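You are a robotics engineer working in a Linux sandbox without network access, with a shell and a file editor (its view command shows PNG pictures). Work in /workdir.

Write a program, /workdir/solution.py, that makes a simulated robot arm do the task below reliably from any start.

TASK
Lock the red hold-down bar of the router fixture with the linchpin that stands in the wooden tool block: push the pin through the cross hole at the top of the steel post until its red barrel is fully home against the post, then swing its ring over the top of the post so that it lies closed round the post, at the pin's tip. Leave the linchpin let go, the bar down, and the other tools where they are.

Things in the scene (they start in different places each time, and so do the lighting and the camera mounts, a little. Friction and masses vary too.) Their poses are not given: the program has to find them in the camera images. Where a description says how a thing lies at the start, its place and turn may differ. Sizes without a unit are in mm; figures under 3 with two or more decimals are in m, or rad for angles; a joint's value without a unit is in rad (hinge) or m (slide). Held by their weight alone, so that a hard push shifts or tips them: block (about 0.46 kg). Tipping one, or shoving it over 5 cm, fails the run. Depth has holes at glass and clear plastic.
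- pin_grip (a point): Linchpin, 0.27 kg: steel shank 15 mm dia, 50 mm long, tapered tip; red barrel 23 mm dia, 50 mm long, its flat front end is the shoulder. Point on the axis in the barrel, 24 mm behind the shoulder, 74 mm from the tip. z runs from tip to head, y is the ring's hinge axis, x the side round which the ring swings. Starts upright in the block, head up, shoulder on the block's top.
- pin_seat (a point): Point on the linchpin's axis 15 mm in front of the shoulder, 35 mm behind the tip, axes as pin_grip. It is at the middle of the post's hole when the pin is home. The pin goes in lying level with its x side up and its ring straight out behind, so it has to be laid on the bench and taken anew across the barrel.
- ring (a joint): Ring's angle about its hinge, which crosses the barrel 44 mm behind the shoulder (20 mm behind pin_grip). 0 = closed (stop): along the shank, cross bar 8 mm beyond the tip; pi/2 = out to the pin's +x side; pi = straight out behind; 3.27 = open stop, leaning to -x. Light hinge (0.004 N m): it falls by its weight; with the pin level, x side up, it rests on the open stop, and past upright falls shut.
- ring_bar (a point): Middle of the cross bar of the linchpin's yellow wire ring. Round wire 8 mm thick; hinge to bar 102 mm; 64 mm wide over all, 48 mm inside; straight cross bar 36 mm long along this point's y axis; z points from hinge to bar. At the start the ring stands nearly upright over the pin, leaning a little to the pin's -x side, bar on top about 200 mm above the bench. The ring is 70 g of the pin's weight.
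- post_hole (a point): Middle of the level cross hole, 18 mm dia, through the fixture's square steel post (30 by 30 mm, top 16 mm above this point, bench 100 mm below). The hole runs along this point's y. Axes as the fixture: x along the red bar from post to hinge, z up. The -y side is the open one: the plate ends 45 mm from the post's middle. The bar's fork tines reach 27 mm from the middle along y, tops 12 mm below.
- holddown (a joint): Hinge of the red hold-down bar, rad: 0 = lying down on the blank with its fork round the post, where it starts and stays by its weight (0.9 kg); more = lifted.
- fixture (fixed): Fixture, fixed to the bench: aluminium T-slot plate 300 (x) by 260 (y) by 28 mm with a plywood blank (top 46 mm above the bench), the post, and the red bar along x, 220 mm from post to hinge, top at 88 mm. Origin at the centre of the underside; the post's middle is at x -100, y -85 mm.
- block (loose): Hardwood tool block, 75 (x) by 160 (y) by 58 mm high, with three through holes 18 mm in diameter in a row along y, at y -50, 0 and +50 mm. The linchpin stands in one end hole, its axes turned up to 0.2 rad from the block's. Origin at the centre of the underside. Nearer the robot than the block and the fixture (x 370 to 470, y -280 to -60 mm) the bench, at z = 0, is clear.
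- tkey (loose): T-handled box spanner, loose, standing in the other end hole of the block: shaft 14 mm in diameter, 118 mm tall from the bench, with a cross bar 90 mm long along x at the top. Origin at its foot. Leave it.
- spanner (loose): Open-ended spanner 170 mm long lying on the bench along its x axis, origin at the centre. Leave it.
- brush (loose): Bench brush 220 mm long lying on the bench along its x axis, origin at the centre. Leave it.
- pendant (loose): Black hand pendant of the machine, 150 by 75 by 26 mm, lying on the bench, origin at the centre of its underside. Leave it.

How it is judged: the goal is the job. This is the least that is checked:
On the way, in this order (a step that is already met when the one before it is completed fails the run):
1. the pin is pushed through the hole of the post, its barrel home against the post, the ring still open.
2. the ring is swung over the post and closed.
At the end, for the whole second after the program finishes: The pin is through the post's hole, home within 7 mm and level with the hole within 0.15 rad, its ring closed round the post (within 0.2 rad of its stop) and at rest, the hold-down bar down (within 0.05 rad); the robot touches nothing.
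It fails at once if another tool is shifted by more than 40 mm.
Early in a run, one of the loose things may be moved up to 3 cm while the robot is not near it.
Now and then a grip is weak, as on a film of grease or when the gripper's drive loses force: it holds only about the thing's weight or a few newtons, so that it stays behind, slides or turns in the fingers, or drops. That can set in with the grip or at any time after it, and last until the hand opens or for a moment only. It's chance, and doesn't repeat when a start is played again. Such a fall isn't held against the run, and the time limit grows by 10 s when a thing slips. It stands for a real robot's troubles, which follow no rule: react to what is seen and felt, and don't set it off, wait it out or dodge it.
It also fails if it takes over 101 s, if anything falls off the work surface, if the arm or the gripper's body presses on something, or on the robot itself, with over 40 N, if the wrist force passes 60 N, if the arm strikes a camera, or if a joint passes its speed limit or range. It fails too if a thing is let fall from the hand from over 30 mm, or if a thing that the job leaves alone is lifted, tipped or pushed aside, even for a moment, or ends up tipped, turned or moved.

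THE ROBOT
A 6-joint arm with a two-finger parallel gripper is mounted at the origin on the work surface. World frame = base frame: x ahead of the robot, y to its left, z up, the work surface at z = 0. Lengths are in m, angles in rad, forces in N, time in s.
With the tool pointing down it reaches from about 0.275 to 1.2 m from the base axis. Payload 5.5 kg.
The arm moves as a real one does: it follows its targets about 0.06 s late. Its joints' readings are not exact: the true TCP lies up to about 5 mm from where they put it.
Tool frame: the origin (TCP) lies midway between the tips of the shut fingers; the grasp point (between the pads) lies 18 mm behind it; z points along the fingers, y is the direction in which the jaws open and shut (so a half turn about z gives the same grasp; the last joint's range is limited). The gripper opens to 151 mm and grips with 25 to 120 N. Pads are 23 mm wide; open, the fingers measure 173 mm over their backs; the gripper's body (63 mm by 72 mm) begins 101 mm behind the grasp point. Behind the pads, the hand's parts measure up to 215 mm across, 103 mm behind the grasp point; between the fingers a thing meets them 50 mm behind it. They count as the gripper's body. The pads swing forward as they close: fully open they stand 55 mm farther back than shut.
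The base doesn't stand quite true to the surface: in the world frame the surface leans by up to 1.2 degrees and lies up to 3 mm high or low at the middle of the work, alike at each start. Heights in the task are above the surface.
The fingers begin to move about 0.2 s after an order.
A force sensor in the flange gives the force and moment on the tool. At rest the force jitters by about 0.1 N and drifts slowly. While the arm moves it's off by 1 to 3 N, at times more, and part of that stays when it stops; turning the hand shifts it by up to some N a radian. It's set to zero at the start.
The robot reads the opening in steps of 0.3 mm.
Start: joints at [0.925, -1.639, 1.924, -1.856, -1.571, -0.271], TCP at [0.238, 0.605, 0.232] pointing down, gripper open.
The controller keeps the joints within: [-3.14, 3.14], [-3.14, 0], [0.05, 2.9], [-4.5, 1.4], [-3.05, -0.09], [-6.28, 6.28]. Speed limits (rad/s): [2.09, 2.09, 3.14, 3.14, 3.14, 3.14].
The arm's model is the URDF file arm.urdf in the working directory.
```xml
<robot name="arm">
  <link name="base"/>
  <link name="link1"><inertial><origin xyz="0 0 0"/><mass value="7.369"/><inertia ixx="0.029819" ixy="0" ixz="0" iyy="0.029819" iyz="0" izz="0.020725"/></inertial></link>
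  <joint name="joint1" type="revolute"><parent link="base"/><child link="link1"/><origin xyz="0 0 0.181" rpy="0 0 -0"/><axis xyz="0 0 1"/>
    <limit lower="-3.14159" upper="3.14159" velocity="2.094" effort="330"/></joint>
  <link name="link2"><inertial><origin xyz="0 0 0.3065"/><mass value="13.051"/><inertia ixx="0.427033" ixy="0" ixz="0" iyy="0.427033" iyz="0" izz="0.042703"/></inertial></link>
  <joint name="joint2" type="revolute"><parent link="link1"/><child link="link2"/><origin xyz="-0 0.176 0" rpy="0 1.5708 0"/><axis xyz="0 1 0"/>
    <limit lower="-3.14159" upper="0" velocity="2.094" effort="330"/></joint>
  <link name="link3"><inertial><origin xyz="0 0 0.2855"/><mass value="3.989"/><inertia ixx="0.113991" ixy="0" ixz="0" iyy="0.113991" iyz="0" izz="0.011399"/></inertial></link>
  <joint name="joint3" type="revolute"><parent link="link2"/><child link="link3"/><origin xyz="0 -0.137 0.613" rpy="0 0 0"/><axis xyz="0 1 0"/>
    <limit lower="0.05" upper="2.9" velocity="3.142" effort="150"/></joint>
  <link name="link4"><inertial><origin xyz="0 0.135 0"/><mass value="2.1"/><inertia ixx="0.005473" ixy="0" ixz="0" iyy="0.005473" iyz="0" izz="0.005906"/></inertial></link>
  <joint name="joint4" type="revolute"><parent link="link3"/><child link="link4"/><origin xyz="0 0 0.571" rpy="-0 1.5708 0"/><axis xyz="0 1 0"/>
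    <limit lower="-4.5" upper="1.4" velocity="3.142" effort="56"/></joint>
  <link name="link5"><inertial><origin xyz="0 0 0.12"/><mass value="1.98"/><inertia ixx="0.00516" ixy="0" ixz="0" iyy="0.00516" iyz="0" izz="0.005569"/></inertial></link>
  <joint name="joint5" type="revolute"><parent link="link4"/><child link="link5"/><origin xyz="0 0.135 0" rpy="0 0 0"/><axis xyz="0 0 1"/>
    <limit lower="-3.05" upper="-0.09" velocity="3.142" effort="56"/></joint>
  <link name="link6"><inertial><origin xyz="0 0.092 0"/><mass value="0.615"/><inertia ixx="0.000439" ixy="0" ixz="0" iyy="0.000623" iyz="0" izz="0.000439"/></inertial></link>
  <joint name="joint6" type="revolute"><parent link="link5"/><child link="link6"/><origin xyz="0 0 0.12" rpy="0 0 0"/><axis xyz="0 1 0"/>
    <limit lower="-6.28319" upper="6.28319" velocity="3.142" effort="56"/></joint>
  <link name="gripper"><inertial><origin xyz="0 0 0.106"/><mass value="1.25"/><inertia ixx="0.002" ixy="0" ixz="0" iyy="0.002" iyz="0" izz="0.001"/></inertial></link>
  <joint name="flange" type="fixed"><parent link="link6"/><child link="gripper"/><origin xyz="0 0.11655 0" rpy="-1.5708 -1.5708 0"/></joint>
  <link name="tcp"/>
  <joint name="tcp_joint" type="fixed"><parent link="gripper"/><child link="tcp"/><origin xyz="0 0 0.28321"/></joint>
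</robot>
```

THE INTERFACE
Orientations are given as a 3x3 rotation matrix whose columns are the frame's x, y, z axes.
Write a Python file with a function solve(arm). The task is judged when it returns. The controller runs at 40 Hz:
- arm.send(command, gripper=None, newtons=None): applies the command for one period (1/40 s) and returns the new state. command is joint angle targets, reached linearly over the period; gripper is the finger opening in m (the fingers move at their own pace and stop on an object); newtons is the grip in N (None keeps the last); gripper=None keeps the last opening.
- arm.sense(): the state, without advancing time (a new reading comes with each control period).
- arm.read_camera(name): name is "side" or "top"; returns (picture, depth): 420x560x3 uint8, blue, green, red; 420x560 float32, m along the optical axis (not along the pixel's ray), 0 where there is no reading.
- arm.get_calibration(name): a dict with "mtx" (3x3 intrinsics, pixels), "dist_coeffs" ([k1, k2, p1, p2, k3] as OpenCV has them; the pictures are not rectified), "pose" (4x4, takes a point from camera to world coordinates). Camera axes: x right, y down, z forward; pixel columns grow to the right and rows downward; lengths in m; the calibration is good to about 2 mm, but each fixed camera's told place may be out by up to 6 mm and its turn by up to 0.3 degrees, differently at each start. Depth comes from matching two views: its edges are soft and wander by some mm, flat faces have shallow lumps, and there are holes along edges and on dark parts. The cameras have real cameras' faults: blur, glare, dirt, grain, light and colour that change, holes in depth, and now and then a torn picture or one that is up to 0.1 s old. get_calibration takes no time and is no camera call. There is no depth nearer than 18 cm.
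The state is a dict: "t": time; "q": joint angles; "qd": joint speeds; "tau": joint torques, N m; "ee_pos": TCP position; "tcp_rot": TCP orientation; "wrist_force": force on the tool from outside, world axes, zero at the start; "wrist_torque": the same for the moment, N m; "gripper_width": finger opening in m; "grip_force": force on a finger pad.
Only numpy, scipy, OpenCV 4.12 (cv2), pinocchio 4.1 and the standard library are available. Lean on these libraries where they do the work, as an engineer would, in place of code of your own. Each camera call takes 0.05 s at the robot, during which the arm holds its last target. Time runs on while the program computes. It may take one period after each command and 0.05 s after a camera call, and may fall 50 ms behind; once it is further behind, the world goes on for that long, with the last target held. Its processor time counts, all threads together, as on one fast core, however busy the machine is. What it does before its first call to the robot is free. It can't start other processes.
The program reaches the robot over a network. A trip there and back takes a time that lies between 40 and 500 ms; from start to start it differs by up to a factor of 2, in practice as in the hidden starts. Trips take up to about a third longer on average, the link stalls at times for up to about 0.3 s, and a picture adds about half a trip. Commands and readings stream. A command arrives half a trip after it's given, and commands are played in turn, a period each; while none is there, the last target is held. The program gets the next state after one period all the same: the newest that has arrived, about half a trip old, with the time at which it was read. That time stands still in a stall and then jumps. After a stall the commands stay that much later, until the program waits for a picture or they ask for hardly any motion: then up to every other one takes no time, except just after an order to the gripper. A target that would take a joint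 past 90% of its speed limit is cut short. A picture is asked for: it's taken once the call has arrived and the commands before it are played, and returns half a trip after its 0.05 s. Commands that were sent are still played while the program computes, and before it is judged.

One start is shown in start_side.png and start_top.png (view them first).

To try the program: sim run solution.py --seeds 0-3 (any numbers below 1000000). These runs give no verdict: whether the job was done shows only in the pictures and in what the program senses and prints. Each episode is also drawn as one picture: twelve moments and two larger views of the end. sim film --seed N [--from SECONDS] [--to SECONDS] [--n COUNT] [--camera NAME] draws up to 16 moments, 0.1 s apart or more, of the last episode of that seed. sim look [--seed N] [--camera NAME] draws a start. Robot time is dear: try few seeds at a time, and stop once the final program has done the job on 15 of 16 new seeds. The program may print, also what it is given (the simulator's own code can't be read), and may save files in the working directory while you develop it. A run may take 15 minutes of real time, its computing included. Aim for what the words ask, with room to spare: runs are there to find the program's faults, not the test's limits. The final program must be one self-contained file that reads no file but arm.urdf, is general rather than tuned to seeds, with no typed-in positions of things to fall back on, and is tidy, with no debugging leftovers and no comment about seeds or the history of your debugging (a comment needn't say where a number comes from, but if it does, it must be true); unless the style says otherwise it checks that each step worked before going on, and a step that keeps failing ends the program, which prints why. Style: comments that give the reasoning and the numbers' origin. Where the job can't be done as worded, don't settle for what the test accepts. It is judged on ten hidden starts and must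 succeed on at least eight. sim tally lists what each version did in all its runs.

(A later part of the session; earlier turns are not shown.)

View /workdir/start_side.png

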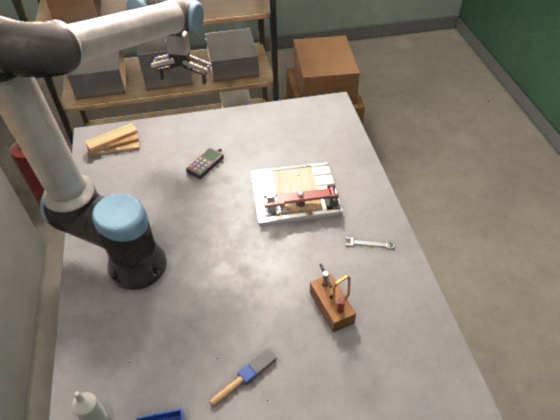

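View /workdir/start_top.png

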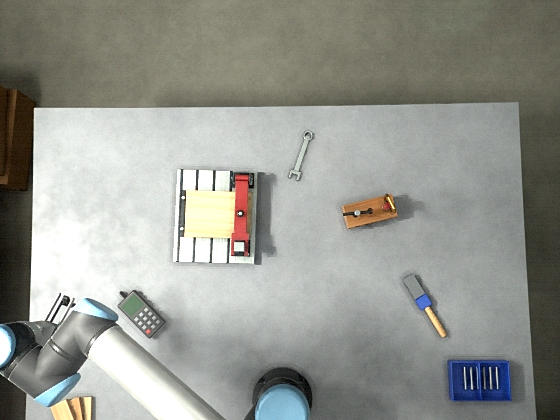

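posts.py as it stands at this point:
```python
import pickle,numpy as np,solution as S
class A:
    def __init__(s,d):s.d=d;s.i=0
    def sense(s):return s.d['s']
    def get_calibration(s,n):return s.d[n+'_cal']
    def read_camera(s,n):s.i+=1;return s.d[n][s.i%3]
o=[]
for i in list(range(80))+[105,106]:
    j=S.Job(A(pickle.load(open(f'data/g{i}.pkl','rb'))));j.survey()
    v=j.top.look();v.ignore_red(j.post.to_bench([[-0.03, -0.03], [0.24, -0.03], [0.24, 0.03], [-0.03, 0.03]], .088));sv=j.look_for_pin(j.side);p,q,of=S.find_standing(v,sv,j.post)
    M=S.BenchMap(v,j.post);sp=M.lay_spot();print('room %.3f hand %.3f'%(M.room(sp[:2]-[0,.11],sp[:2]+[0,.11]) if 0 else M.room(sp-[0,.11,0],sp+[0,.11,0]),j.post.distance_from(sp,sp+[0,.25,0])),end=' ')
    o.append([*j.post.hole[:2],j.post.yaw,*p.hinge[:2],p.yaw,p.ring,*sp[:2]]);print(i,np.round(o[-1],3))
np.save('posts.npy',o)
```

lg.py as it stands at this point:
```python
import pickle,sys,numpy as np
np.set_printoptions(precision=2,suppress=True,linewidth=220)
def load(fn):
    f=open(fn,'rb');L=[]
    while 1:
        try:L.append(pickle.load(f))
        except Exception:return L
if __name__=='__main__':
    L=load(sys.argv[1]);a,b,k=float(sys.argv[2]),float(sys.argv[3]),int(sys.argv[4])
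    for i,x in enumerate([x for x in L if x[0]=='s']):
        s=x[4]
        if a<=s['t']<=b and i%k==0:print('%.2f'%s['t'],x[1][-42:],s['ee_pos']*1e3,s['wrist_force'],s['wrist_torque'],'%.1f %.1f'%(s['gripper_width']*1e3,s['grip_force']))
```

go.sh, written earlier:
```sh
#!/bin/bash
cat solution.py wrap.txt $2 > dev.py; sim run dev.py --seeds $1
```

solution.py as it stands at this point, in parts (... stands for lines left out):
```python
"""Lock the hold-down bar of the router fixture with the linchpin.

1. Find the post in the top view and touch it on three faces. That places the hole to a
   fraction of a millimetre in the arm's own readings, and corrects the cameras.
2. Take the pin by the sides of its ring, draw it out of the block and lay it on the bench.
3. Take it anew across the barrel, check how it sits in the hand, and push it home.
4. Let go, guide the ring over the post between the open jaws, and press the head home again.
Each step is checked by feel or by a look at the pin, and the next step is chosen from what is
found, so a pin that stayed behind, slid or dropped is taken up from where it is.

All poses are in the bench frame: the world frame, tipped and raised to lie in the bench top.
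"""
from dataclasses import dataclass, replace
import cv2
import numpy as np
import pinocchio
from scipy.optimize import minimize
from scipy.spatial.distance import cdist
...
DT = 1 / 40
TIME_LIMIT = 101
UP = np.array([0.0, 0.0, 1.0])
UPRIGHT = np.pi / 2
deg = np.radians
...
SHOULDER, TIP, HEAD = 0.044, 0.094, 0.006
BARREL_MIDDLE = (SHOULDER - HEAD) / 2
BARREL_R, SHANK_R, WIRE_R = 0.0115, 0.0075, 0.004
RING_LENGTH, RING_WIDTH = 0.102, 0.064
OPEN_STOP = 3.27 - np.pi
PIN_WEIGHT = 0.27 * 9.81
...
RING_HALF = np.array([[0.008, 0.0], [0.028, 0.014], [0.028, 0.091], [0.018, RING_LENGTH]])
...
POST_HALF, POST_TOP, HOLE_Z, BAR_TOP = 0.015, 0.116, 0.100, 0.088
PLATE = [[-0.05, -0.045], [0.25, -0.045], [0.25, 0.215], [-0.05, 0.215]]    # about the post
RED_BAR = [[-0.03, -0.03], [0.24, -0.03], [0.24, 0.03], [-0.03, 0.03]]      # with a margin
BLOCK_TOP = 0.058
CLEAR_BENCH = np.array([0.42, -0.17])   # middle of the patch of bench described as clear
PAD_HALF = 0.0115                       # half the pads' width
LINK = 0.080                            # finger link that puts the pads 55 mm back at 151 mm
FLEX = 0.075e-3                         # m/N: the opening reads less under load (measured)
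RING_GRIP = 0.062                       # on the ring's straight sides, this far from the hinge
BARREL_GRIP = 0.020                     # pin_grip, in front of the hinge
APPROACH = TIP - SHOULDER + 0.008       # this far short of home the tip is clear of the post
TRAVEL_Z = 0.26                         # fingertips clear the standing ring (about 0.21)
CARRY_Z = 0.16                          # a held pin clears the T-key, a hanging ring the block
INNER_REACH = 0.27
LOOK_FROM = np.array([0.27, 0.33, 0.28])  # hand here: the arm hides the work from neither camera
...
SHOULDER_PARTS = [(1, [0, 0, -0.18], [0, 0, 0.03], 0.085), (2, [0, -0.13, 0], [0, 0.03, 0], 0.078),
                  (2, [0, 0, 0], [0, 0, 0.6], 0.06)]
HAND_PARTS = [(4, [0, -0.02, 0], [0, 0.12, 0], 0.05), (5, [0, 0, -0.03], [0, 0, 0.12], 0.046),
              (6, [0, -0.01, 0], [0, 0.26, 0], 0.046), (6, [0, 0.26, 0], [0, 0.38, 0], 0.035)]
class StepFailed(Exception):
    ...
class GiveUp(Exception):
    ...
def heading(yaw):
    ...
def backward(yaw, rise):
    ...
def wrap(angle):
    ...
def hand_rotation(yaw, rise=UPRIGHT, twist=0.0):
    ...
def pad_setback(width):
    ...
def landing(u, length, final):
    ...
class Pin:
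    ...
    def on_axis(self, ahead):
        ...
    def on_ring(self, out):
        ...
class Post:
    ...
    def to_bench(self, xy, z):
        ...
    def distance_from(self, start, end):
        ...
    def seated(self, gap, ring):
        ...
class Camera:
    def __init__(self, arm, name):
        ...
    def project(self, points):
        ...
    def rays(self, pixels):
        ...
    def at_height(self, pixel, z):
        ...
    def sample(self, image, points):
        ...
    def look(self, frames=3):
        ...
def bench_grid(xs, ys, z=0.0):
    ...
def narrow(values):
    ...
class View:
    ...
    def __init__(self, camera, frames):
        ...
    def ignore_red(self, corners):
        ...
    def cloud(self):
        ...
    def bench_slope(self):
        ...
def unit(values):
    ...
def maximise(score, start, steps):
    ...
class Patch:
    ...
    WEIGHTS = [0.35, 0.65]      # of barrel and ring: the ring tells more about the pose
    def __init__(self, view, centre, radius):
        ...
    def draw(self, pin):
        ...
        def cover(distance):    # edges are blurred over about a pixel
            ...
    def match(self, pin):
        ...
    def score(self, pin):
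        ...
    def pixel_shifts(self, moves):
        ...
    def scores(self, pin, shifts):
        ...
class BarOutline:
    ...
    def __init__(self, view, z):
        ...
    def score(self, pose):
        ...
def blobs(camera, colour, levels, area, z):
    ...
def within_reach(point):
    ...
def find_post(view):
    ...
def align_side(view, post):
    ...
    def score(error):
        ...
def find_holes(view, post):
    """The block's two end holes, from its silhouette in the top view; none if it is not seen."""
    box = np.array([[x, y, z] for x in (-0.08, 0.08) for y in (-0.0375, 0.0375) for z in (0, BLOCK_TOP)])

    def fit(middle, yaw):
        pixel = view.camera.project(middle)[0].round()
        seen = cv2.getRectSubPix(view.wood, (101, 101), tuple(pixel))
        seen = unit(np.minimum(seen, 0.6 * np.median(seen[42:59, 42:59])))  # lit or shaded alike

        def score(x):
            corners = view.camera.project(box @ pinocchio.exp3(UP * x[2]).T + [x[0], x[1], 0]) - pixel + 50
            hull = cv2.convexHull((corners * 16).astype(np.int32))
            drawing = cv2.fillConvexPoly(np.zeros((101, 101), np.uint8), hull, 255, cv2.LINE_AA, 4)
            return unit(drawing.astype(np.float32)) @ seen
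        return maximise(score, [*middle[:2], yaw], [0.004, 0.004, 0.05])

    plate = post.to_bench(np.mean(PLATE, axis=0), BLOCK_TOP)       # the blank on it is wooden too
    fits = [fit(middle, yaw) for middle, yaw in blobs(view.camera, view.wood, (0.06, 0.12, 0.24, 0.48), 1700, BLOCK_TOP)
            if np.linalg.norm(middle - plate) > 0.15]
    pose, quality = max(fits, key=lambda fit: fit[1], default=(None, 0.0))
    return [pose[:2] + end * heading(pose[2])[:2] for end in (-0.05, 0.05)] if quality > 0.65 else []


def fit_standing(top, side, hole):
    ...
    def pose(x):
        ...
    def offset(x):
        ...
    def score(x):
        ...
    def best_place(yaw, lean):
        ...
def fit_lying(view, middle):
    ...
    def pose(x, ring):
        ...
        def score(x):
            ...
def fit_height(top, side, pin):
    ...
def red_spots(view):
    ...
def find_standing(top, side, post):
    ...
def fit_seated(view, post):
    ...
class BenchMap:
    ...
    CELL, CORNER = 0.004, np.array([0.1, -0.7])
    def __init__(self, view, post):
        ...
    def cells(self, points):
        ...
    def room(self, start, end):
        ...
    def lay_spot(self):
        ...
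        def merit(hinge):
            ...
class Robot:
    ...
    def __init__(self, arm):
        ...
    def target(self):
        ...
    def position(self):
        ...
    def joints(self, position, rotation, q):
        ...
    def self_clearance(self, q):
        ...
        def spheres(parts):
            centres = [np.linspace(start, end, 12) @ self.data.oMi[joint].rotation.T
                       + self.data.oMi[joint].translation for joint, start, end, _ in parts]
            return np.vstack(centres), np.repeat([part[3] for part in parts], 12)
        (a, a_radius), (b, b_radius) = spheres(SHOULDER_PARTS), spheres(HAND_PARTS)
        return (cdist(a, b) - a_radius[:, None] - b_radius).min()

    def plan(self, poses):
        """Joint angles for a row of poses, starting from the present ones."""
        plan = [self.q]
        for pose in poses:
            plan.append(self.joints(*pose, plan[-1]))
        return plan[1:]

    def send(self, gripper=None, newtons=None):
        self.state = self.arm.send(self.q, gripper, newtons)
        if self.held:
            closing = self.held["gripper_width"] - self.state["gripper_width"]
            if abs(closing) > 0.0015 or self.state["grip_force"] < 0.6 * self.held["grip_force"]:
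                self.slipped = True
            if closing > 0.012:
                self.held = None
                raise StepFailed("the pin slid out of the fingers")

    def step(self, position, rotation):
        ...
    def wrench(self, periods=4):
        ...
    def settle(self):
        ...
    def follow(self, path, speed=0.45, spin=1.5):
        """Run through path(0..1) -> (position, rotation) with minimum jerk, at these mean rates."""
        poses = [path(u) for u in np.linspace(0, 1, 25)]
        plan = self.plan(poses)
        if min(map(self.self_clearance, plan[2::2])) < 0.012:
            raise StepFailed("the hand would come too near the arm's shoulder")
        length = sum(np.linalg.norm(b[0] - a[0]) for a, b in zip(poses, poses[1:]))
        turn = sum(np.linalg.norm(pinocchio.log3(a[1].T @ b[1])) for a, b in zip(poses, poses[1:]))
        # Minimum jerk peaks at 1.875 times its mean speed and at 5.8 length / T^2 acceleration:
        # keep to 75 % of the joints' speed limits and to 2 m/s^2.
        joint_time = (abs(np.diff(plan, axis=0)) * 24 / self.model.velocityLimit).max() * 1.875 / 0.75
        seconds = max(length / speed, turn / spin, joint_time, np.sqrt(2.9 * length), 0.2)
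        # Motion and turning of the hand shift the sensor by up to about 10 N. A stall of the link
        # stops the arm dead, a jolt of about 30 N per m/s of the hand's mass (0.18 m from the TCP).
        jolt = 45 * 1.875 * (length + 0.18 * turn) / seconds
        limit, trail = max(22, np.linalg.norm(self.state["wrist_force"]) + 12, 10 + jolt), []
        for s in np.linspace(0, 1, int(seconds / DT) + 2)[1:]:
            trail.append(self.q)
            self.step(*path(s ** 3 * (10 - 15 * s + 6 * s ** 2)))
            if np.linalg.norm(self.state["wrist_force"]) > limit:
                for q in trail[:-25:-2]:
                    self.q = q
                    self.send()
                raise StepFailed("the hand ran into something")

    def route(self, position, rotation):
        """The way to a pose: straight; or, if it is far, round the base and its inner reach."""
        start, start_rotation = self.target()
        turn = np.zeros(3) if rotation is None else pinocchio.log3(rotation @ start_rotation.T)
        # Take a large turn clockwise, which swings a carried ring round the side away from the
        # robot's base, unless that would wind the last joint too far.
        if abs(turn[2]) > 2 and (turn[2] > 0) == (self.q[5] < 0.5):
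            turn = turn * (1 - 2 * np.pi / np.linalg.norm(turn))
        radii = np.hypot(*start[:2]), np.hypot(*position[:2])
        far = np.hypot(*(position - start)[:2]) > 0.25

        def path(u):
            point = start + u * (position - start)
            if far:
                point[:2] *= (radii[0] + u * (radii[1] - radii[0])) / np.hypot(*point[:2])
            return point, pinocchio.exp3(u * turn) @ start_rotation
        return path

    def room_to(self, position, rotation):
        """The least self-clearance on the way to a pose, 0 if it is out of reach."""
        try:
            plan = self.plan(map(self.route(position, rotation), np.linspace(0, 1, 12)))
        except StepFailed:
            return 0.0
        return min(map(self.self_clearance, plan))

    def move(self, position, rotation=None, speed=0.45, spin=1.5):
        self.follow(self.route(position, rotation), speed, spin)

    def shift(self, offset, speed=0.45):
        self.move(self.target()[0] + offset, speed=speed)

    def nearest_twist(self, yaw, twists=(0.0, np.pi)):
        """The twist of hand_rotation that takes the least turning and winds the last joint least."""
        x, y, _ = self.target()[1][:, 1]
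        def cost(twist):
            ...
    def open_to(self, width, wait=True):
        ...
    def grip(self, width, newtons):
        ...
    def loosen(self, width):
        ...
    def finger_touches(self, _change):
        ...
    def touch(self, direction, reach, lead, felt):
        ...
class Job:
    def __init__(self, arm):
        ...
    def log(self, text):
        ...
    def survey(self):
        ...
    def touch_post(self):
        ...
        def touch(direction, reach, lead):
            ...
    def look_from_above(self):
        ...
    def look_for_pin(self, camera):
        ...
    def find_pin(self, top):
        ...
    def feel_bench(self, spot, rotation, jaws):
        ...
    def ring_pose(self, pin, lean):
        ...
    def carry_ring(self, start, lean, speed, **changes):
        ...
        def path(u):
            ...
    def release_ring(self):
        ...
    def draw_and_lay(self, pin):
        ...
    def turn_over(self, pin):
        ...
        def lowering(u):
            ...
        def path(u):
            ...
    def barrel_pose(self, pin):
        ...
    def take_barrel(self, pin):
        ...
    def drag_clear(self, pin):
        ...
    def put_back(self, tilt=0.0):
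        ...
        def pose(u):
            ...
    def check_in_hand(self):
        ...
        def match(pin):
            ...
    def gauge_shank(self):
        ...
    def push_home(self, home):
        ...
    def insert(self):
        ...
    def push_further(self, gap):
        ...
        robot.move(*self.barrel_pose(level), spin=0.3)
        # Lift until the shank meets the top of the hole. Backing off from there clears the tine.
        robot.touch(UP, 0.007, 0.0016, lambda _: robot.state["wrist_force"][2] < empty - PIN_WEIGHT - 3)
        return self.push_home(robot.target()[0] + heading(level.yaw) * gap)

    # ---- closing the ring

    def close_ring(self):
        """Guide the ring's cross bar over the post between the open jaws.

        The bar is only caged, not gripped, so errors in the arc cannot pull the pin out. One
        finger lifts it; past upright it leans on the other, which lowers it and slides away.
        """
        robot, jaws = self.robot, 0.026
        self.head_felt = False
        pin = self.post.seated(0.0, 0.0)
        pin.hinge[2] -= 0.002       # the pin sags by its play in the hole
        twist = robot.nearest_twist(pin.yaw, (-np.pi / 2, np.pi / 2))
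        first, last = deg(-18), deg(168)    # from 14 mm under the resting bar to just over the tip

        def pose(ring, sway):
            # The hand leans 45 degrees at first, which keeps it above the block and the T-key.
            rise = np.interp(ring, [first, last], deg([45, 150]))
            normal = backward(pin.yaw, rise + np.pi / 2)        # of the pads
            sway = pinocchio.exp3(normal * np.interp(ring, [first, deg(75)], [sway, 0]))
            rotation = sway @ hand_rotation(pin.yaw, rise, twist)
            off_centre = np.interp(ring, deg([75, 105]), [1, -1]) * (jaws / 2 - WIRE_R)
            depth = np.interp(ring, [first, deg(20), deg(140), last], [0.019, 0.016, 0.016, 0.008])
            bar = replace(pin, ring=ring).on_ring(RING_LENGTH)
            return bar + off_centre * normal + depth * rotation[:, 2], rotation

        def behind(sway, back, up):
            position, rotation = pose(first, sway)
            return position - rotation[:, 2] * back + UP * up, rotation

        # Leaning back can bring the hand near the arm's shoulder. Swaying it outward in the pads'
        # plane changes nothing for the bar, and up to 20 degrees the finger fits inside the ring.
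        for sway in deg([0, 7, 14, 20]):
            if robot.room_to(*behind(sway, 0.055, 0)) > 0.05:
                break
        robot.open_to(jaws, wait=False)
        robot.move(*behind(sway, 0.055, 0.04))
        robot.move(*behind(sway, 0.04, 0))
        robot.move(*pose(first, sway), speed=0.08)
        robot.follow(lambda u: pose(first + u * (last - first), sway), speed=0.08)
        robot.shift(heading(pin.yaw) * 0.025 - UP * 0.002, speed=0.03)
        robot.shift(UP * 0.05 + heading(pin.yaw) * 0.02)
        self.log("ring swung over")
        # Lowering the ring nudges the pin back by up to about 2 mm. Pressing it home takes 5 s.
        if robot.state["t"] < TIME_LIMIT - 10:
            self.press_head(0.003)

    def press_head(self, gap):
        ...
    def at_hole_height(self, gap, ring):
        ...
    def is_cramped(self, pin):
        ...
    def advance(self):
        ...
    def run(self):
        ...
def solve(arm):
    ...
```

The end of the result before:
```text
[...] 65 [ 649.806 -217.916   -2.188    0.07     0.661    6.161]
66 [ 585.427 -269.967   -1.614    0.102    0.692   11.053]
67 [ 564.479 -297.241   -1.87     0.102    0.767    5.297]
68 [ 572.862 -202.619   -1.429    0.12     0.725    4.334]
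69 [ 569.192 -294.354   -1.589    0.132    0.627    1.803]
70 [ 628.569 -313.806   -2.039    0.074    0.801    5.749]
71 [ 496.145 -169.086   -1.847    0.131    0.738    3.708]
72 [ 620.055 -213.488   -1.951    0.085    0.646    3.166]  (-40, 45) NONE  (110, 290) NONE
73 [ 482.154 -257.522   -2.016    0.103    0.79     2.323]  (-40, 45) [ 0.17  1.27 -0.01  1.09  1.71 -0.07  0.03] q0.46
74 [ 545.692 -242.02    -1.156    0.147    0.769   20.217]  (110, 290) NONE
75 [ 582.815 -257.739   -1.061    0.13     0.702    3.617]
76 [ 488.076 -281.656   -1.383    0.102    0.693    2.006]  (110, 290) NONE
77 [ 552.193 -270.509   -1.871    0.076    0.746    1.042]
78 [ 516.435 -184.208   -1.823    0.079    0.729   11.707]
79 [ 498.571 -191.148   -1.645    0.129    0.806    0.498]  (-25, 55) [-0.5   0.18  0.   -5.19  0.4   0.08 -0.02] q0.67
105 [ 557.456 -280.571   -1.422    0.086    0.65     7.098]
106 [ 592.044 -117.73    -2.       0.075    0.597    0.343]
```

```bash
cd /workdir && python3 - <<'E'
s=open('solution.py').read()
def rep(a,b):
    global s
    assert s.count(a)==1,a
    s=s.replace(a,b)
a=s.index("    def close_ring(self):");b=s.index("        robot.shift(heading(pin.yaw) * 0.025")
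s=s[:a]+'''    def close_ring(self):
        """Swing the ring over the post by its cross bar.

        The T-key can stand within 60 mm of the open ring, so the hand comes down steeply and
        pinches the bar to raise it. From then on the bar lies loose between the jaws, so that
        errors in the arc do not reach the pin: one finger lifts it; past upright it leans on the
        other, which lowers it and slides away.
        """
        robot = self.robot
        self.head_felt = False
        # An error must pull the pin, which gives way, and not push it: aim 1.5 mm short of home.
        pin = self.post.seated(0.0015, 0.0)
        pin.hinge[2] -= 0.003       # the pin sags by its play in the hole
        twist = robot.nearest_twist(pin.yaw, (-np.pi / 2, np.pi / 2))
        resting, raised, last = deg([-11, 12, 166])     # on its stop; above the T-key; over the tip

        def pose(ring):
            rise = np.interp(ring, [resting, raised, last], deg([75, 62, 150]))
            depth = np.interp(ring, [raised, deg(140), last], [0.020, 0.016, 0.008])
            rotation = hand_rotation(pin.yaw, rise, twist)
            return replace(pin, ring=ring).on_ring(RING_LENGTH) + depth * rotation[:, 2], rotation

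        position, rotation = pose(resting)
        robot.open_to(0.026, wait=False)
        robot.move(position - rotation[:, 2] * 0.075, rotation)
        robot.move(position, speed=0.12)
        robot.grip(2 * WIRE_R, 25)
        robot.follow(lambda u: pose(resting + u * (raised - resting)), speed=0.05)
        robot.open_to(2 * WIRE_R + 0.007)
        robot.follow(lambda u: pose(raised + u * (last - raised)), speed=0.08)
'''+s[b:]
rep('''        # Lowering the ring nudges the pin back by up to about 2 mm. Pressing it home takes 5 s.''','''        # The swing draws the pin back by a few millimetres. Pressing it home takes 5 s.''')
rep("self.press_head(0.003)","self.press_head(0.004)")
a=s.index("        return path\n\n    def room_to");b=s.index("    def shift(")
s=s[:a]+"        self.follow(path, speed, spin)\n\n"+s[b:]
rep('''    def route(self, position, rotation):
        """The way to a pose: straight; or, if it is far, round the base and its inner reach."""
''','''    def move(self, position, rotation=None, speed=0.45, spin=1.5):
        """Move straight; or, if it is far, round the base, which keeps out of the inner reach."""
''')
a=s.index("    def plan(self, poses):");b=s.index("    def send(self, gripper")
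s=s[:a]+s[b:]
rep('''        plan = self.plan(poses)
''','''        plan = [self.q]
        for pose in poses[1:]:
            plan.append(self.joints(*pose, plan[-1]))
''')
rep("4. Let go, guide the ring over the post between the open jaws, and press the head home again.","4. Let go, swing the ring over the post by its cross bar, and press the head home again.")
rep("hull, 255, cv2.LINE_AA, 4)","hull, 1, cv2.LINE_AA, 4)".replace("hull, 1","hull, 255"))
rep('''    fits = [fit(middle, yaw) for middle, yaw in blobs(view.camera, view.wood, (0.06, 0.12, 0.24, 0.48), 1700, BLOCK_TOP)
            if np.linalg.norm(middle - plate) > 0.15]
''','''    wooden = blobs(view.camera, view.wood, (0.06, 0.12, 0.24, 0.48), 1700, BLOCK_TOP)
    fits = [fit(middle, yaw) for middle, yaw in wooden if np.linalg.norm(middle - plate) > 0.15]
''')
open('solution.py','w').write(s)
E
python3 posts.py >/dev/null; python3 kin.py | python3 -c "
import sys,re
for l in sys.stdin:
    if 'FAIL' in l or any(int(x)<45 for x in re.findall(r'(?:draw|take|close|slip|put) +(-?\d+) ',l)) or l[:3]=='12 ':print(l,end='')"; ./go.sh 134,22,12 dbg.txt | tee o.txt; sim tally | tail -2; f=$(grep -o 'data/r_[0-9]*.pkl' o.txt | head -1); python3 lg.py $f 51 68 6
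```

```text
12 post 286 2.0s | draw  56 9.6s | take 134 8.7s | close  50 11.7s | look 217 1.2s | slip  57 11.3s | put  88 16.9s | turn  35 13.8s
82 post 280 2.0s | draw  56 9.6s | take 134 8.7s | close FAIL the hand would come too near the arm's shoulder | look  55 2.1s | slip  57 11.9s | put  88 17.0s | turn  67 17.9s
84 post 273 2.4s | draw  48 9.6s | take 127 8.6s | close  38 11.9s | look 201 1.3s | slip  48 11.3s | put  81 16.6s | turn  26 14.0s
86 post 282 2.0s | draw  48 9.5s | take 127 8.8s | close  35 11.9s | look 213 1.2s | slip  48 11.2s | put  81 17.1s | turn  26 14.0s
seed 134: ran (91.77 s, 1.57 s of it while the program computed)
  peaks (forces smoothed over 0.04 s; joint_speed as a share of its limit): {'wrist_N': 23.18, 'joint_speed': 0.75}
  printed:
    LOG data/r_7185282730.pkl
     15.4 s: post felt, 8 mm from where it was seen
    seated (-0.017091646648943425, 2.569109514229178, array([0.012, 0.042]))
    Pin(hinge=array([ 0.548, -0.224,  0.102]), yaw=-1.4535437199415462, rise=1.5707963267948966, ring=1.482380980802175)
     28.8 s: pin laid on the bench
    seated (-0.005967362284660339, 2.6214411209003923, array([0.051, 0.04 ]))
    Pin(hinge=array([ 0.368, -0.168,  0.011]), yaw=-1.5687227891428852, rise=0.0, ring=-0.07)
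     38.4 s: the grip on the barrel gave way; looking again
    seated (-0.008727451324462891, 3.2346085796730515, array([0.068, 0.011]))
    Pin(hinge=array([ 0.366, -0.168,  0.011]), yaw=-1.581047586122944, rise=0.0, ring=-0.07)
    seated (0.014440917968750001, -0.322392578125, array([0.936, 0.726]))
     82.5 s: ring swung over
    seated (3.1524658203125e-05, 3.2280649741464336, array([0.914, 0.704]))
     90.4 s: done: the pin is home and its ring is shut
seed 22: ran (71.39 s, 1.1 s of it while the program computed)
  peaks (forces smoothed over 0.04 s; joint_speed as a share of its limit): {'wrist_N': 26.67, 'joint_speed': 0.74}
  printed:
    LOG data/r_7185316753.pkl
     14.8 s: post felt, 3 mm from where it was seen
    seated (-0.003811065673828125, 2.8406115134530743, array([-0.008,  0.04 ]))
    Pin(hinge=array([ 0.581, -0.379,  0.102]), yaw=-1.4832289543182302, rise=1.5707963267948966, ring=1.4996542775924748)
     29.3 s: pin laid on the bench
    seated (-0.021094790130853653, 2.4173072318212983, array([0.   , 0.043]))
    Pin(hinge=array([ 0.327, -0.204,  0.011]), yaw=-1.5677609587713115, rise=0.0, ring=-0.07)
     53.2 s: pin home
     61.8 s: ring swung over
    seated (-0.000211212158203125, 3.2982843955331527, array([0.904, 0.674]))
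     70.0 s: done: the pin is home and its ring is shut
seed 12: ran (71.41 s, 1.23 s of it while the program computed)
  peaks (forces smoothed over 0.04 s; joint_speed as a share of its limit): {'wrist_N': 27.92, 'joint_speed': 0.74}
  printed:
    LOG data/r_7185401016.pkl
     13.3 s: post felt, 10 mm from where it was seen
    seated (-0.015976730599999427, 1.9733807151499814, array([ 0.408, -0.014]))
    Pin(hinge=array([ 0.446, -0.217,  0.102]), yaw=-1.8690529493092665, rise=1.5707963267948966, ring=1.4453157599832627)
     26.8 s: pin laid on the bench
    seated (-0.005325187524780631, 1.4286844788109319, array([ 0.381, -0.012]))
    Pin(hinge=array([ 0.288, -0.169,  0.011]), yaw=-1.5480643850376172, rise=0.0, ring=-0.07)
     53.1 s: pin home
     62.5 s: ring swung over
    seated (0.0027004470825195315, 3.0821615775399884, array([0.912, 0.727]))
     70.0 s: done: the pin is home and its ring is shut
seed 12 drawn, picture: /workdir/pics/film_171_12.png
seed 22 drawn, picture: /workdir/pics/film_171_22.png
seed 134 drawn, picture: /workdir/pics/film_171_134.png
3 run
version 29, dev.py: 3 runs, on seeds 12,22,134; peak wrist force 28 N, highest fall 0 mm, largest shift of a thing to be left alone 0 mm
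The program as it stands hasn't run.
51.11 insert/gauge_shank/move/follow/step [ 351.25 -167.63  168.33] [-2.95  1.79 -3.02] [-0.07  0.1  -0.04] 17.7 71.8
51.27 insert/gauge_shank/move/follow/step [ 356.56 -163.14  168.26] [-4.59  0.03 -3.25] [-0.11  0.17 -0.03] 17.7 71.8
51.41 insert/gauge_shank/move/follow/step [ 368.77 -152.09  168.06] [-4.11  1.74 -3.89] [-0.15  0.18 -0.04] 17.7 71.8
51.56 insert/gauge_shank/move/follow/step [ 389.56 -131.12  167.66] [-3.62 -0.16 -4.52] [-0.17  0.11 -0.05] 17.7 71.8
51.72 insert/gauge_shank/move/follow/step [417.3  -98.33 167.07] [-3.36  1.59 -2.86] [-0.12  0.03 -0.05] 17.7 71.8
51.86 insert/gauge_shank/move/follow/step [443.23 -61.79 166.43] [-3.27  3.4  -2.08] [-0.03 -0.03 -0.05] 17.7 71.8
52.01 insert/gauge_shank/move/follow/step [468.18 -20.   165.71] [-3.74  5.24 -1.44] [ 0.1  -0.08 -0.05] 17.7 71.8
52.17 insert/gauge_shank/move/follow/step [489.47  21.96 164.98] [-3.96  4.52 -1.42] [ 0.16 -0.1  -0.05] 17.7 71.8
52.31 insert/gauge_shank/move/follow/step [503.62  53.52 164.42] [-1.48  6.01 -3.33] [ 0.23 -0.1  -0.03] 17.7 71.8
52.46 insert/gauge_shank/move/follow/step [513.83  78.33 163.99] [-2.48  5.86 -2.52] [ 0.25 -0.09 -0.03] 17.7 71.8
52.62 insert/gauge_shank/move/follow/step [519.98  94.03 163.73] [-3.17  5.51 -2.85] [ 0.22 -0.09 -0.03] 17.7 71.8
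52.76 insert/gauge_shank/move/follow/step [522.23  99.95 163.64] [-2.45  6.22 -2.62] [ 0.18 -0.05 -0.02] 17.7 71.8
52.91 insert/gauge_shank/move/follow/step [522.65 101.   163.59] [-2.17  6.   -2.56] [ 0.08 -0.01 -0.03] 17.7 71.8
53.05 insert/gauge_shank/move/follow/step [522.92 100.88 160.12] [-3.36  6.29 -1.31] [ 0.07 -0.01 -0.03] 17.7 71.8
53.21 insert/gauge_shank/move/follow/step [522.65 100.74 145.11] [-3.14  6.68 -2.75] [ 0.07 -0.01 -0.04] 17.7 71.8
53.36 advance/insert/gauge_shank/touch/settle [522.25 100.63 131.11] [-2.06  5.75 -2.98] [ 0.07 -0.   -0.03] 17.7 71.8
53.52 advance/insert/gauge_shank/touch/settle [522.23 100.6  127.4 ] [-2.49  6.8  -2.64] [ 0.07 -0.02 -0.03] 17.7 71.8
53.66 advance/insert/gauge_shank/touch/wrench [522.44 100.58 127.61] [-2.8   6.56 -2.6 ] [ 0.07 -0.   -0.03] 17.7 71.8
53.81 advance/insert/gauge_shank/touch/step [522.42 100.58 127.62] [-2.88  6.39 -2.85] [ 0.05  0.01 -0.02] 16.2 78.0
53.97 advance/insert/gauge_shank/touch/step [522.47 100.58 126.96] [-2.62  6.36 -2.63] [ 0.07 -0.01 -0.04] 16.2 78.0
54.11 advance/insert/gauge_shank/touch/step [522.44 100.56 125.8 ] [-2.92  6.79 -1.64] [ 0.08 -0.   -0.03] 16.2 78.0
54.26 advance/insert/gauge_shank/touch/step [522.43 100.55 124.6 ] [-2.32  6.72 -2.34] [ 0.06 -0.01 -0.04] 16.2 78.0
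54.41 advance/insert/gauge_shank/touch/step [522.41 100.53 123.4 ] [-2.52  6.18 -2.38] [ 0.08  0.   -0.01] 16.2 78.0
54.56 advance/insert/gauge_shank/touch/step [522.42 100.53 122.21] [-2.62  6.86 -1.93] [ 0.08 -0.01 -0.04] 16.2 78.0
54.71 advance/insert/gauge_shank/touch/step [522.41 100.52 121.  ] [-2.03  6.46 -2.28] [ 0.07 -0.01 -0.02] 16.2 78.0
54.86 advance/insert/gauge_shank/touch/step [522.41 100.49 119.81] [-2.46  5.89 -1.43] [ 0.08  0.05 -0.01] 16.2 78.2
55.01 run/advance/insert/gauge_shank/touch [522.68 100.47 118.9 ] [-3.1   5.92  3.03] [0.2  0.4  0.01] 16.2 78.8
55.16 gauge_shank/shift/move/follow/step [522.59 100.51 120.98] [-2.01  6.33 -2.48] [ 0.06 -0.04 -0.03] 16.2 78.0
55.32 gauge_shank/shift/move/follow/step [522.4  100.52 120.94] [-2.15  6.61 -3.12] [ 0.06 -0.03 -0.04] 16.2 78.0
55.46 insert/shift/move/follow/step [522.38 100.55 122.42] [-1.99  6.6  -2.51] [ 0.06 -0.02 -0.03] 16.2 78.0
55.61 insert/shift/move/follow/step [522.8   98.57 122.91] [-3.25  8.44 -3.1 ] [ 0.48  0.08 -0.03] 16.2 78.0
55.76 insert/shift/move/follow/step [526.16  82.06 123.07] [-2.9   6.82 -2.17] [-0.   -0.03 -0.02] 16.2 78.0
55.91 advance/insert/move/follow/step [528.94  68.68 123.22] [-2.67  5.25 -3.27] [-0.27 -0.09 -0.02] 16.2 78.0
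56.07 advance/insert/move/follow/step [529.5   67.97 117.97] [-2.34  6.97  0.42] [ 0.07 -0.05 -0.04] 16.2 78.1
56.21 run/advance/insert/push_home/settle [528.78  67.98 100.5 ] [-3.05  5.82 -4.22] [ 0.06  0.01 -0.03] 16.2 78.0
56.36 run/advance/insert/push_home/settle [528.55  67.96  96.38] [-2.33  5.77 -1.9 ] [ 0.07 -0.02 -0.03] 16.2 78.0
56.51 run/advance/insert/push_home/wrench [528.81  67.93  96.67] [-2.89  5.74 -1.88] [ 0.07 -0.01 -0.03] 16.2 78.0
56.67 run/advance/insert/push_home/step [528.83  67.92  96.71] [-3.    5.7  -2.03] [ 0.07 -0.01 -0.01] 16.2 78.0
56.80 run/advance/insert/push_home/step [528.66  68.77  96.7 ] [-2.96  5.6  -2.58] [ 0.05 -0.01 -0.03] 16.2 78.0
56.96 run/advance/insert/push_home/step [528.25  70.64  96.66] [-2.43  5.87 -2.36] [ 0.07 -0.01 -0.03] 16.2 78.0
57.11 run/advance/insert/push_home/step [527.94  72.27  96.65] [-2.74  5.23 -2.37] [ 0.06 -0.02 -0.02] 16.2 78.0
57.26 run/advance/insert/push_home/step [527.58  74.03  96.64] [-2.48  5.92 -2.94] [ 0.08 -0.01 -0.02] 16.2 78.0
57.27 run/advance/insert/push_home/step [527.53  74.22  96.63] [-2.47  6.23 -2.81] [ 0.07 -0.   -0.03] 16.2 78.0
57.52 run/advance/insert/push_home/step [527.18  76.02  96.63] [-2.64  5.8  -2.7 ] [ 0.07 -0.01 -0.03] 16.2 78.0
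57.72 run/advance/insert/push_home/step [527.09  76.56  96.64] [-2.51  6.45 -2.35] [ 0.14 -0.01 -0.03] 16.2 78.0
57.86 run/advance/insert/push_home/step [527.01  76.89  96.62] [-2.43  5.54 -2.47] [-0.   -0.03 -0.03] 16.2 78.0
58.01 run/advance/insert/push_home/step [526.68  78.5   96.6 ] [-2.56  5.63 -2.86] [ 0.07 -0.01 -0.02] 16.2 78.0
58.16 run/advance/insert/push_home/step [526.46  79.62  96.6 ] [-3.1   6.09 -3.28] [ 0.01 -0.04 -0.02] 16.2 78.0
58.31 run/advance/insert/push_home/step [526.12  81.29  96.57] [-2.36  6.1  -3.2 ] [ 0.1  -0.01 -0.03] 16.2 78.0
58.47 run/advance/insert/push_home/step [525.87  82.45  96.56] [-2.73  5.99 -2.81] [ 0.03 -0.02 -0.02] 16.2 78.0
58.61 run/advance/insert/push_home/step [525.56  84.    96.55] [-2.64  6.24 -2.44] [ 0.11 -0.01 -0.02] 16.2 78.0
58.76 run/advance/insert/push_home/step [525.33  85.18  96.53] [-2.52  5.92 -2.29] [ 0.05 -0.02 -0.02] 16.2 78.0
58.91 run/advance/insert/push_home/step [525.01  86.75  96.52] [-1.62  6.17 -2.6 ] [ 0.1  -0.   -0.03] 16.2 78.0
59.06 run/advance/insert/push_home/step [524.77  87.94  96.52] [-2.13  5.96 -2.67] [ 0.05 -0.02 -0.03] 16.2 78.0
59.21 run/advance/insert/push_home/step [524.45  89.47  96.5 ] [-2.38  6.48 -3.42] [ 0.09 -0.01 -0.03] 16.2 78.0
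59.36 run/advance/insert/push_home/step [524.2   90.73  96.49] [-2.35  6.15 -3.52] [ 0.04 -0.02 -0.03] 16.2 78.0
59.51 run/advance/insert/push_home/step [523.89  92.21  96.46] [-2.76  6.74 -3.2 ] [ 0.08 -0.02 -0.04] 16.2 78.0
59.67 run/advance/insert/push_home/step [523.61  93.61  96.45] [-2.61  6.3  -2.87] [ 0.05 -0.03 -0.03] 16.2 78.0
59.81 run/advance/insert/push_home/step [523.33  94.95  96.43] [-2.97  6.19 -2.59] [ 0.08 -0.01 -0.03] 16.2 78.0
59.96 run/advance/insert/push_home/step [523.06  96.3   96.43] [-2.62  6.16 -2.76] [ 0.05 -0.01 -0.02] 16.2 78.0
60.11 run/advance/insert/push_home/step [522.79  97.68  96.42] [-2.96  5.92 -3.59] [ 0.04 -0.02 -0.02] 16.2 78.0
60.26 run/advance/insert/push_home/step [522.51  99.08  96.41] [-3.59  5.9  -3.74] [ 0.06 -0.02 -0.02] 16.2 78.0
60.40 run/advance/insert/push_home/step [522.23 100.4   96.39] [-3.08  5.91 -3.42] [ 0.07 -0.01 -0.01] 16.2 78.0
60.56 run/advance/insert/push_home/step [521.95 101.82  96.39] [-2.71  5.92 -3.93] [ 0.04 -0.03 -0.03] 16.2 78.0
60.70 run/advance/insert/push_home/step [521.69 103.11  96.36] [-2.58  5.66 -3.46] [ 0.05 -0.02 -0.04] 16.2 78.0
60.86 run/advance/insert/push_home/step [521.39 104.57  96.36] [-2.61  5.37 -3.2 ] [ 0.04 -0.02 -0.02] 16.2 78.0
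61.02 run/advance/insert/push_home/step [521.1  106.02  96.34] [-2.03  6.44 -3.15] [ 0.08 -0.03 -0.04] 16.2 78.0
61.16 run/advance/insert/push_home/step [520.86 107.33  96.34] [-2.23  6.48 -2.53] [ 0.08 -0.01 -0.04] 16.2 78.0
61.31 run/advance/insert/push_home/step [520.56 108.7   96.32] [-1.97  5.86 -3.22] [ 0.07 -0.01 -0.02] 16.2 78.0
61.46 run/advance/insert/push_home/step [520.29 110.06  96.3 ] [-2.9   5.57 -2.69] [ 0.06 -0.02 -0.03] 16.2 78.0
61.61 run/advance/insert/push_home/step [520.   111.47  96.3 ] [-2.33  6.39 -3.38] [ 0.05 -0.02 -0.02] 16.2 78.0
61.76 run/advance/insert/push_home/step [519.72 112.81  96.28] [-2.2   6.02 -2.97] [ 0.06 -0.02 -0.04] 16.2 78.0
61.90 run/advance/insert/push_home/step [519.45 114.14  96.25] [-2.42  6.58 -3.12] [ 0.08 -0.02 -0.03] 16.2 78.0
62.06 run/advance/insert/push_home/step [519.2  115.47  96.27] [-2.02  3.18 -2.36] [-1.29 -0.16 -0.01] 16.2 78.0
62.22 run/advance/insert/push_home/open_to [519.13 116.13  96.44] [-1.31 -6.35 -2.88] [-5.02 -0.48  0.06] 16.2 78.0
62.36 run/advance/insert/push_home/open_to [519.12 116.4   96.55] [-1.33 -8.66 -3.26] [-6.31 -0.62  0.07] 16.2 78.0
62.51 run/advance/insert/push_home/open_to [519.32 115.29  96.34] [-2.29  4.3  -2.83] [-0.56 -0.23 -0.02] 16.2 78.1
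62.66 run/advance/insert/push_home/open_to [519.35 115.45  96.39] [-2.99  6.03 -0.  ] [ 0.05 -0.03 -0.03] 30.5 0.0
62.81 push_home/shift/move/follow/step [519.45 115.47  96.51] [-3.1   5.88 -0.08] [ 0.04 -0.01 -0.02] 40.0 0.0
62.97 push_home/shift/move/follow/step [519.3  115.5   96.98] [-2.67  5.9  -1.98] [ 0.04 -0.02 -0.03] 40.0 0.0
63.11 push_home/shift/move/follow/step [518.79 115.74 114.52] [-3.69  6.26 -1.65] [ 0.04 -0.   -0.04] 40.0 0.0
63.26 advance/look_from_above/move/follow/step [520.32 115.92 143.64] [-2.01  6.13  1.87] [ 0.02 -0.04 -0.03] 40.0 0.0
63.40 advance/look_from_above/move/follow/step [519.57 116.04 149.65] [-1.77  6.05 -4.14] [ 0.03  0.03 -0.03] 40.0 0.0
63.56 advance/look_from_above/move/follow/step [520.26 116.25 164.04] [-1.78  5.79  0.62] [-0.06 -0.14 -0.03] 40.0 0.0
63.71 advance/look_from_above/move/follow/step [513.57 125.16 168.13] [-0.29  3.21 -1.36] [-0.39 -0.32 -0.02] 40.0 0.0
63.86 advance/look_from_above/move/follow/step [487.8  160.44 185.2 ] [-1.06  5.55 -1.01] [-0.36 -0.42 -0.01] 40.0 0.0
64.01 advance/look_from_above/move/follow/step [436.38 219.93 214.18] [-0.34  5.75 -0.82] [-0.   -0.33 -0.03] 40.0 0.0
64.17 advance/look_from_above/move/follow/step [362.23 283.47 247.91] [-3.37 10.04  0.58] [ 0.42  0.11 -0.05] 40.0 0.0
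64.31 advance/look_from_above/move/follow/step [304.04 318.53 271.01] [-6.39  8.5   1.86] [ 0.44  0.53 -0.04] 40.0 0.0
66.13 advance/push_further/move/follow/step [271.51 332.97 282.84] [-2.21  6.8  -0.28] [ 0.04 -0.02 -0.04] 40.0 0.0
66.28 advance/push_further/move/follow/step [271.56 332.94 282.83] [-2.45  6.37 -0.39] [ 0.03 -0.01 -0.04] 40.0 0.0
66.43 advance/push_further/move/follow/step [276.67 330.97 281.08] [-5.93  8.54  1.9 ] [ 0.3   0.49 -0.03] 40.0 0.0
66.59 advance/push_further/move/follow/step [313.69 313.47 266.86] [-6.25  9.56 -0.42] [ 0.42  0.49 -0.03] 40.0 0.0
66.73 advance/push_further/move/follow/step [376.05 273.09 241.  ] [-2.33  9.93  1.19] [ 0.3   0.06 -0.04] 40.0 0.0
66.88 advance/push_further/move/follow/step [445.36 209.61 207.42] [0.43 5.78 2.32] [-0.26 -0.37 -0.04] 40.0 0.0
67.03 advance/push_further/move/follow/step [491.58 153.57 179.53] [-1.04  4.16 -0.06] [-0.63 -0.44 -0.03] 40.0 0.0
67.18 advance/push_further/move/follow/step [516.04 118.51 161.77] [-1.39  4.66 -0.82] [-0.72 -0.36 -0.04] 40.0 0.0
67.34 advance/push_further/move/follow/step [520.59 111.87 158.42] [-2.3   6.48  2.06] [-0.31 -0.08 -0.04] 40.0 0.0
67.49 advance/push_further/move/follow/step [520.83 112.   154.42] [-2.82  5.98  1.23] [-0.26 -0.06 -0.03] 40.0 0.0
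67.63 advance/push_further/move/follow/step [520.72 111.92 140.61] [-2.91  6.02  0.87] [-0.26 -0.07 -0.04] 40.0 0.0
67.78 advance/push_further/move/follow/step [520.47 111.73 119.27] [-2.19  6.65  0.41] [-0.27 -0.05 -0.02] 40.0 0.0
67.93 advance/push_further/move/follow/step [520.13 111.56 100.07] [-2.19  6.89  0.04] [-0.28 -0.07 -0.04] 40.0 0.0
```

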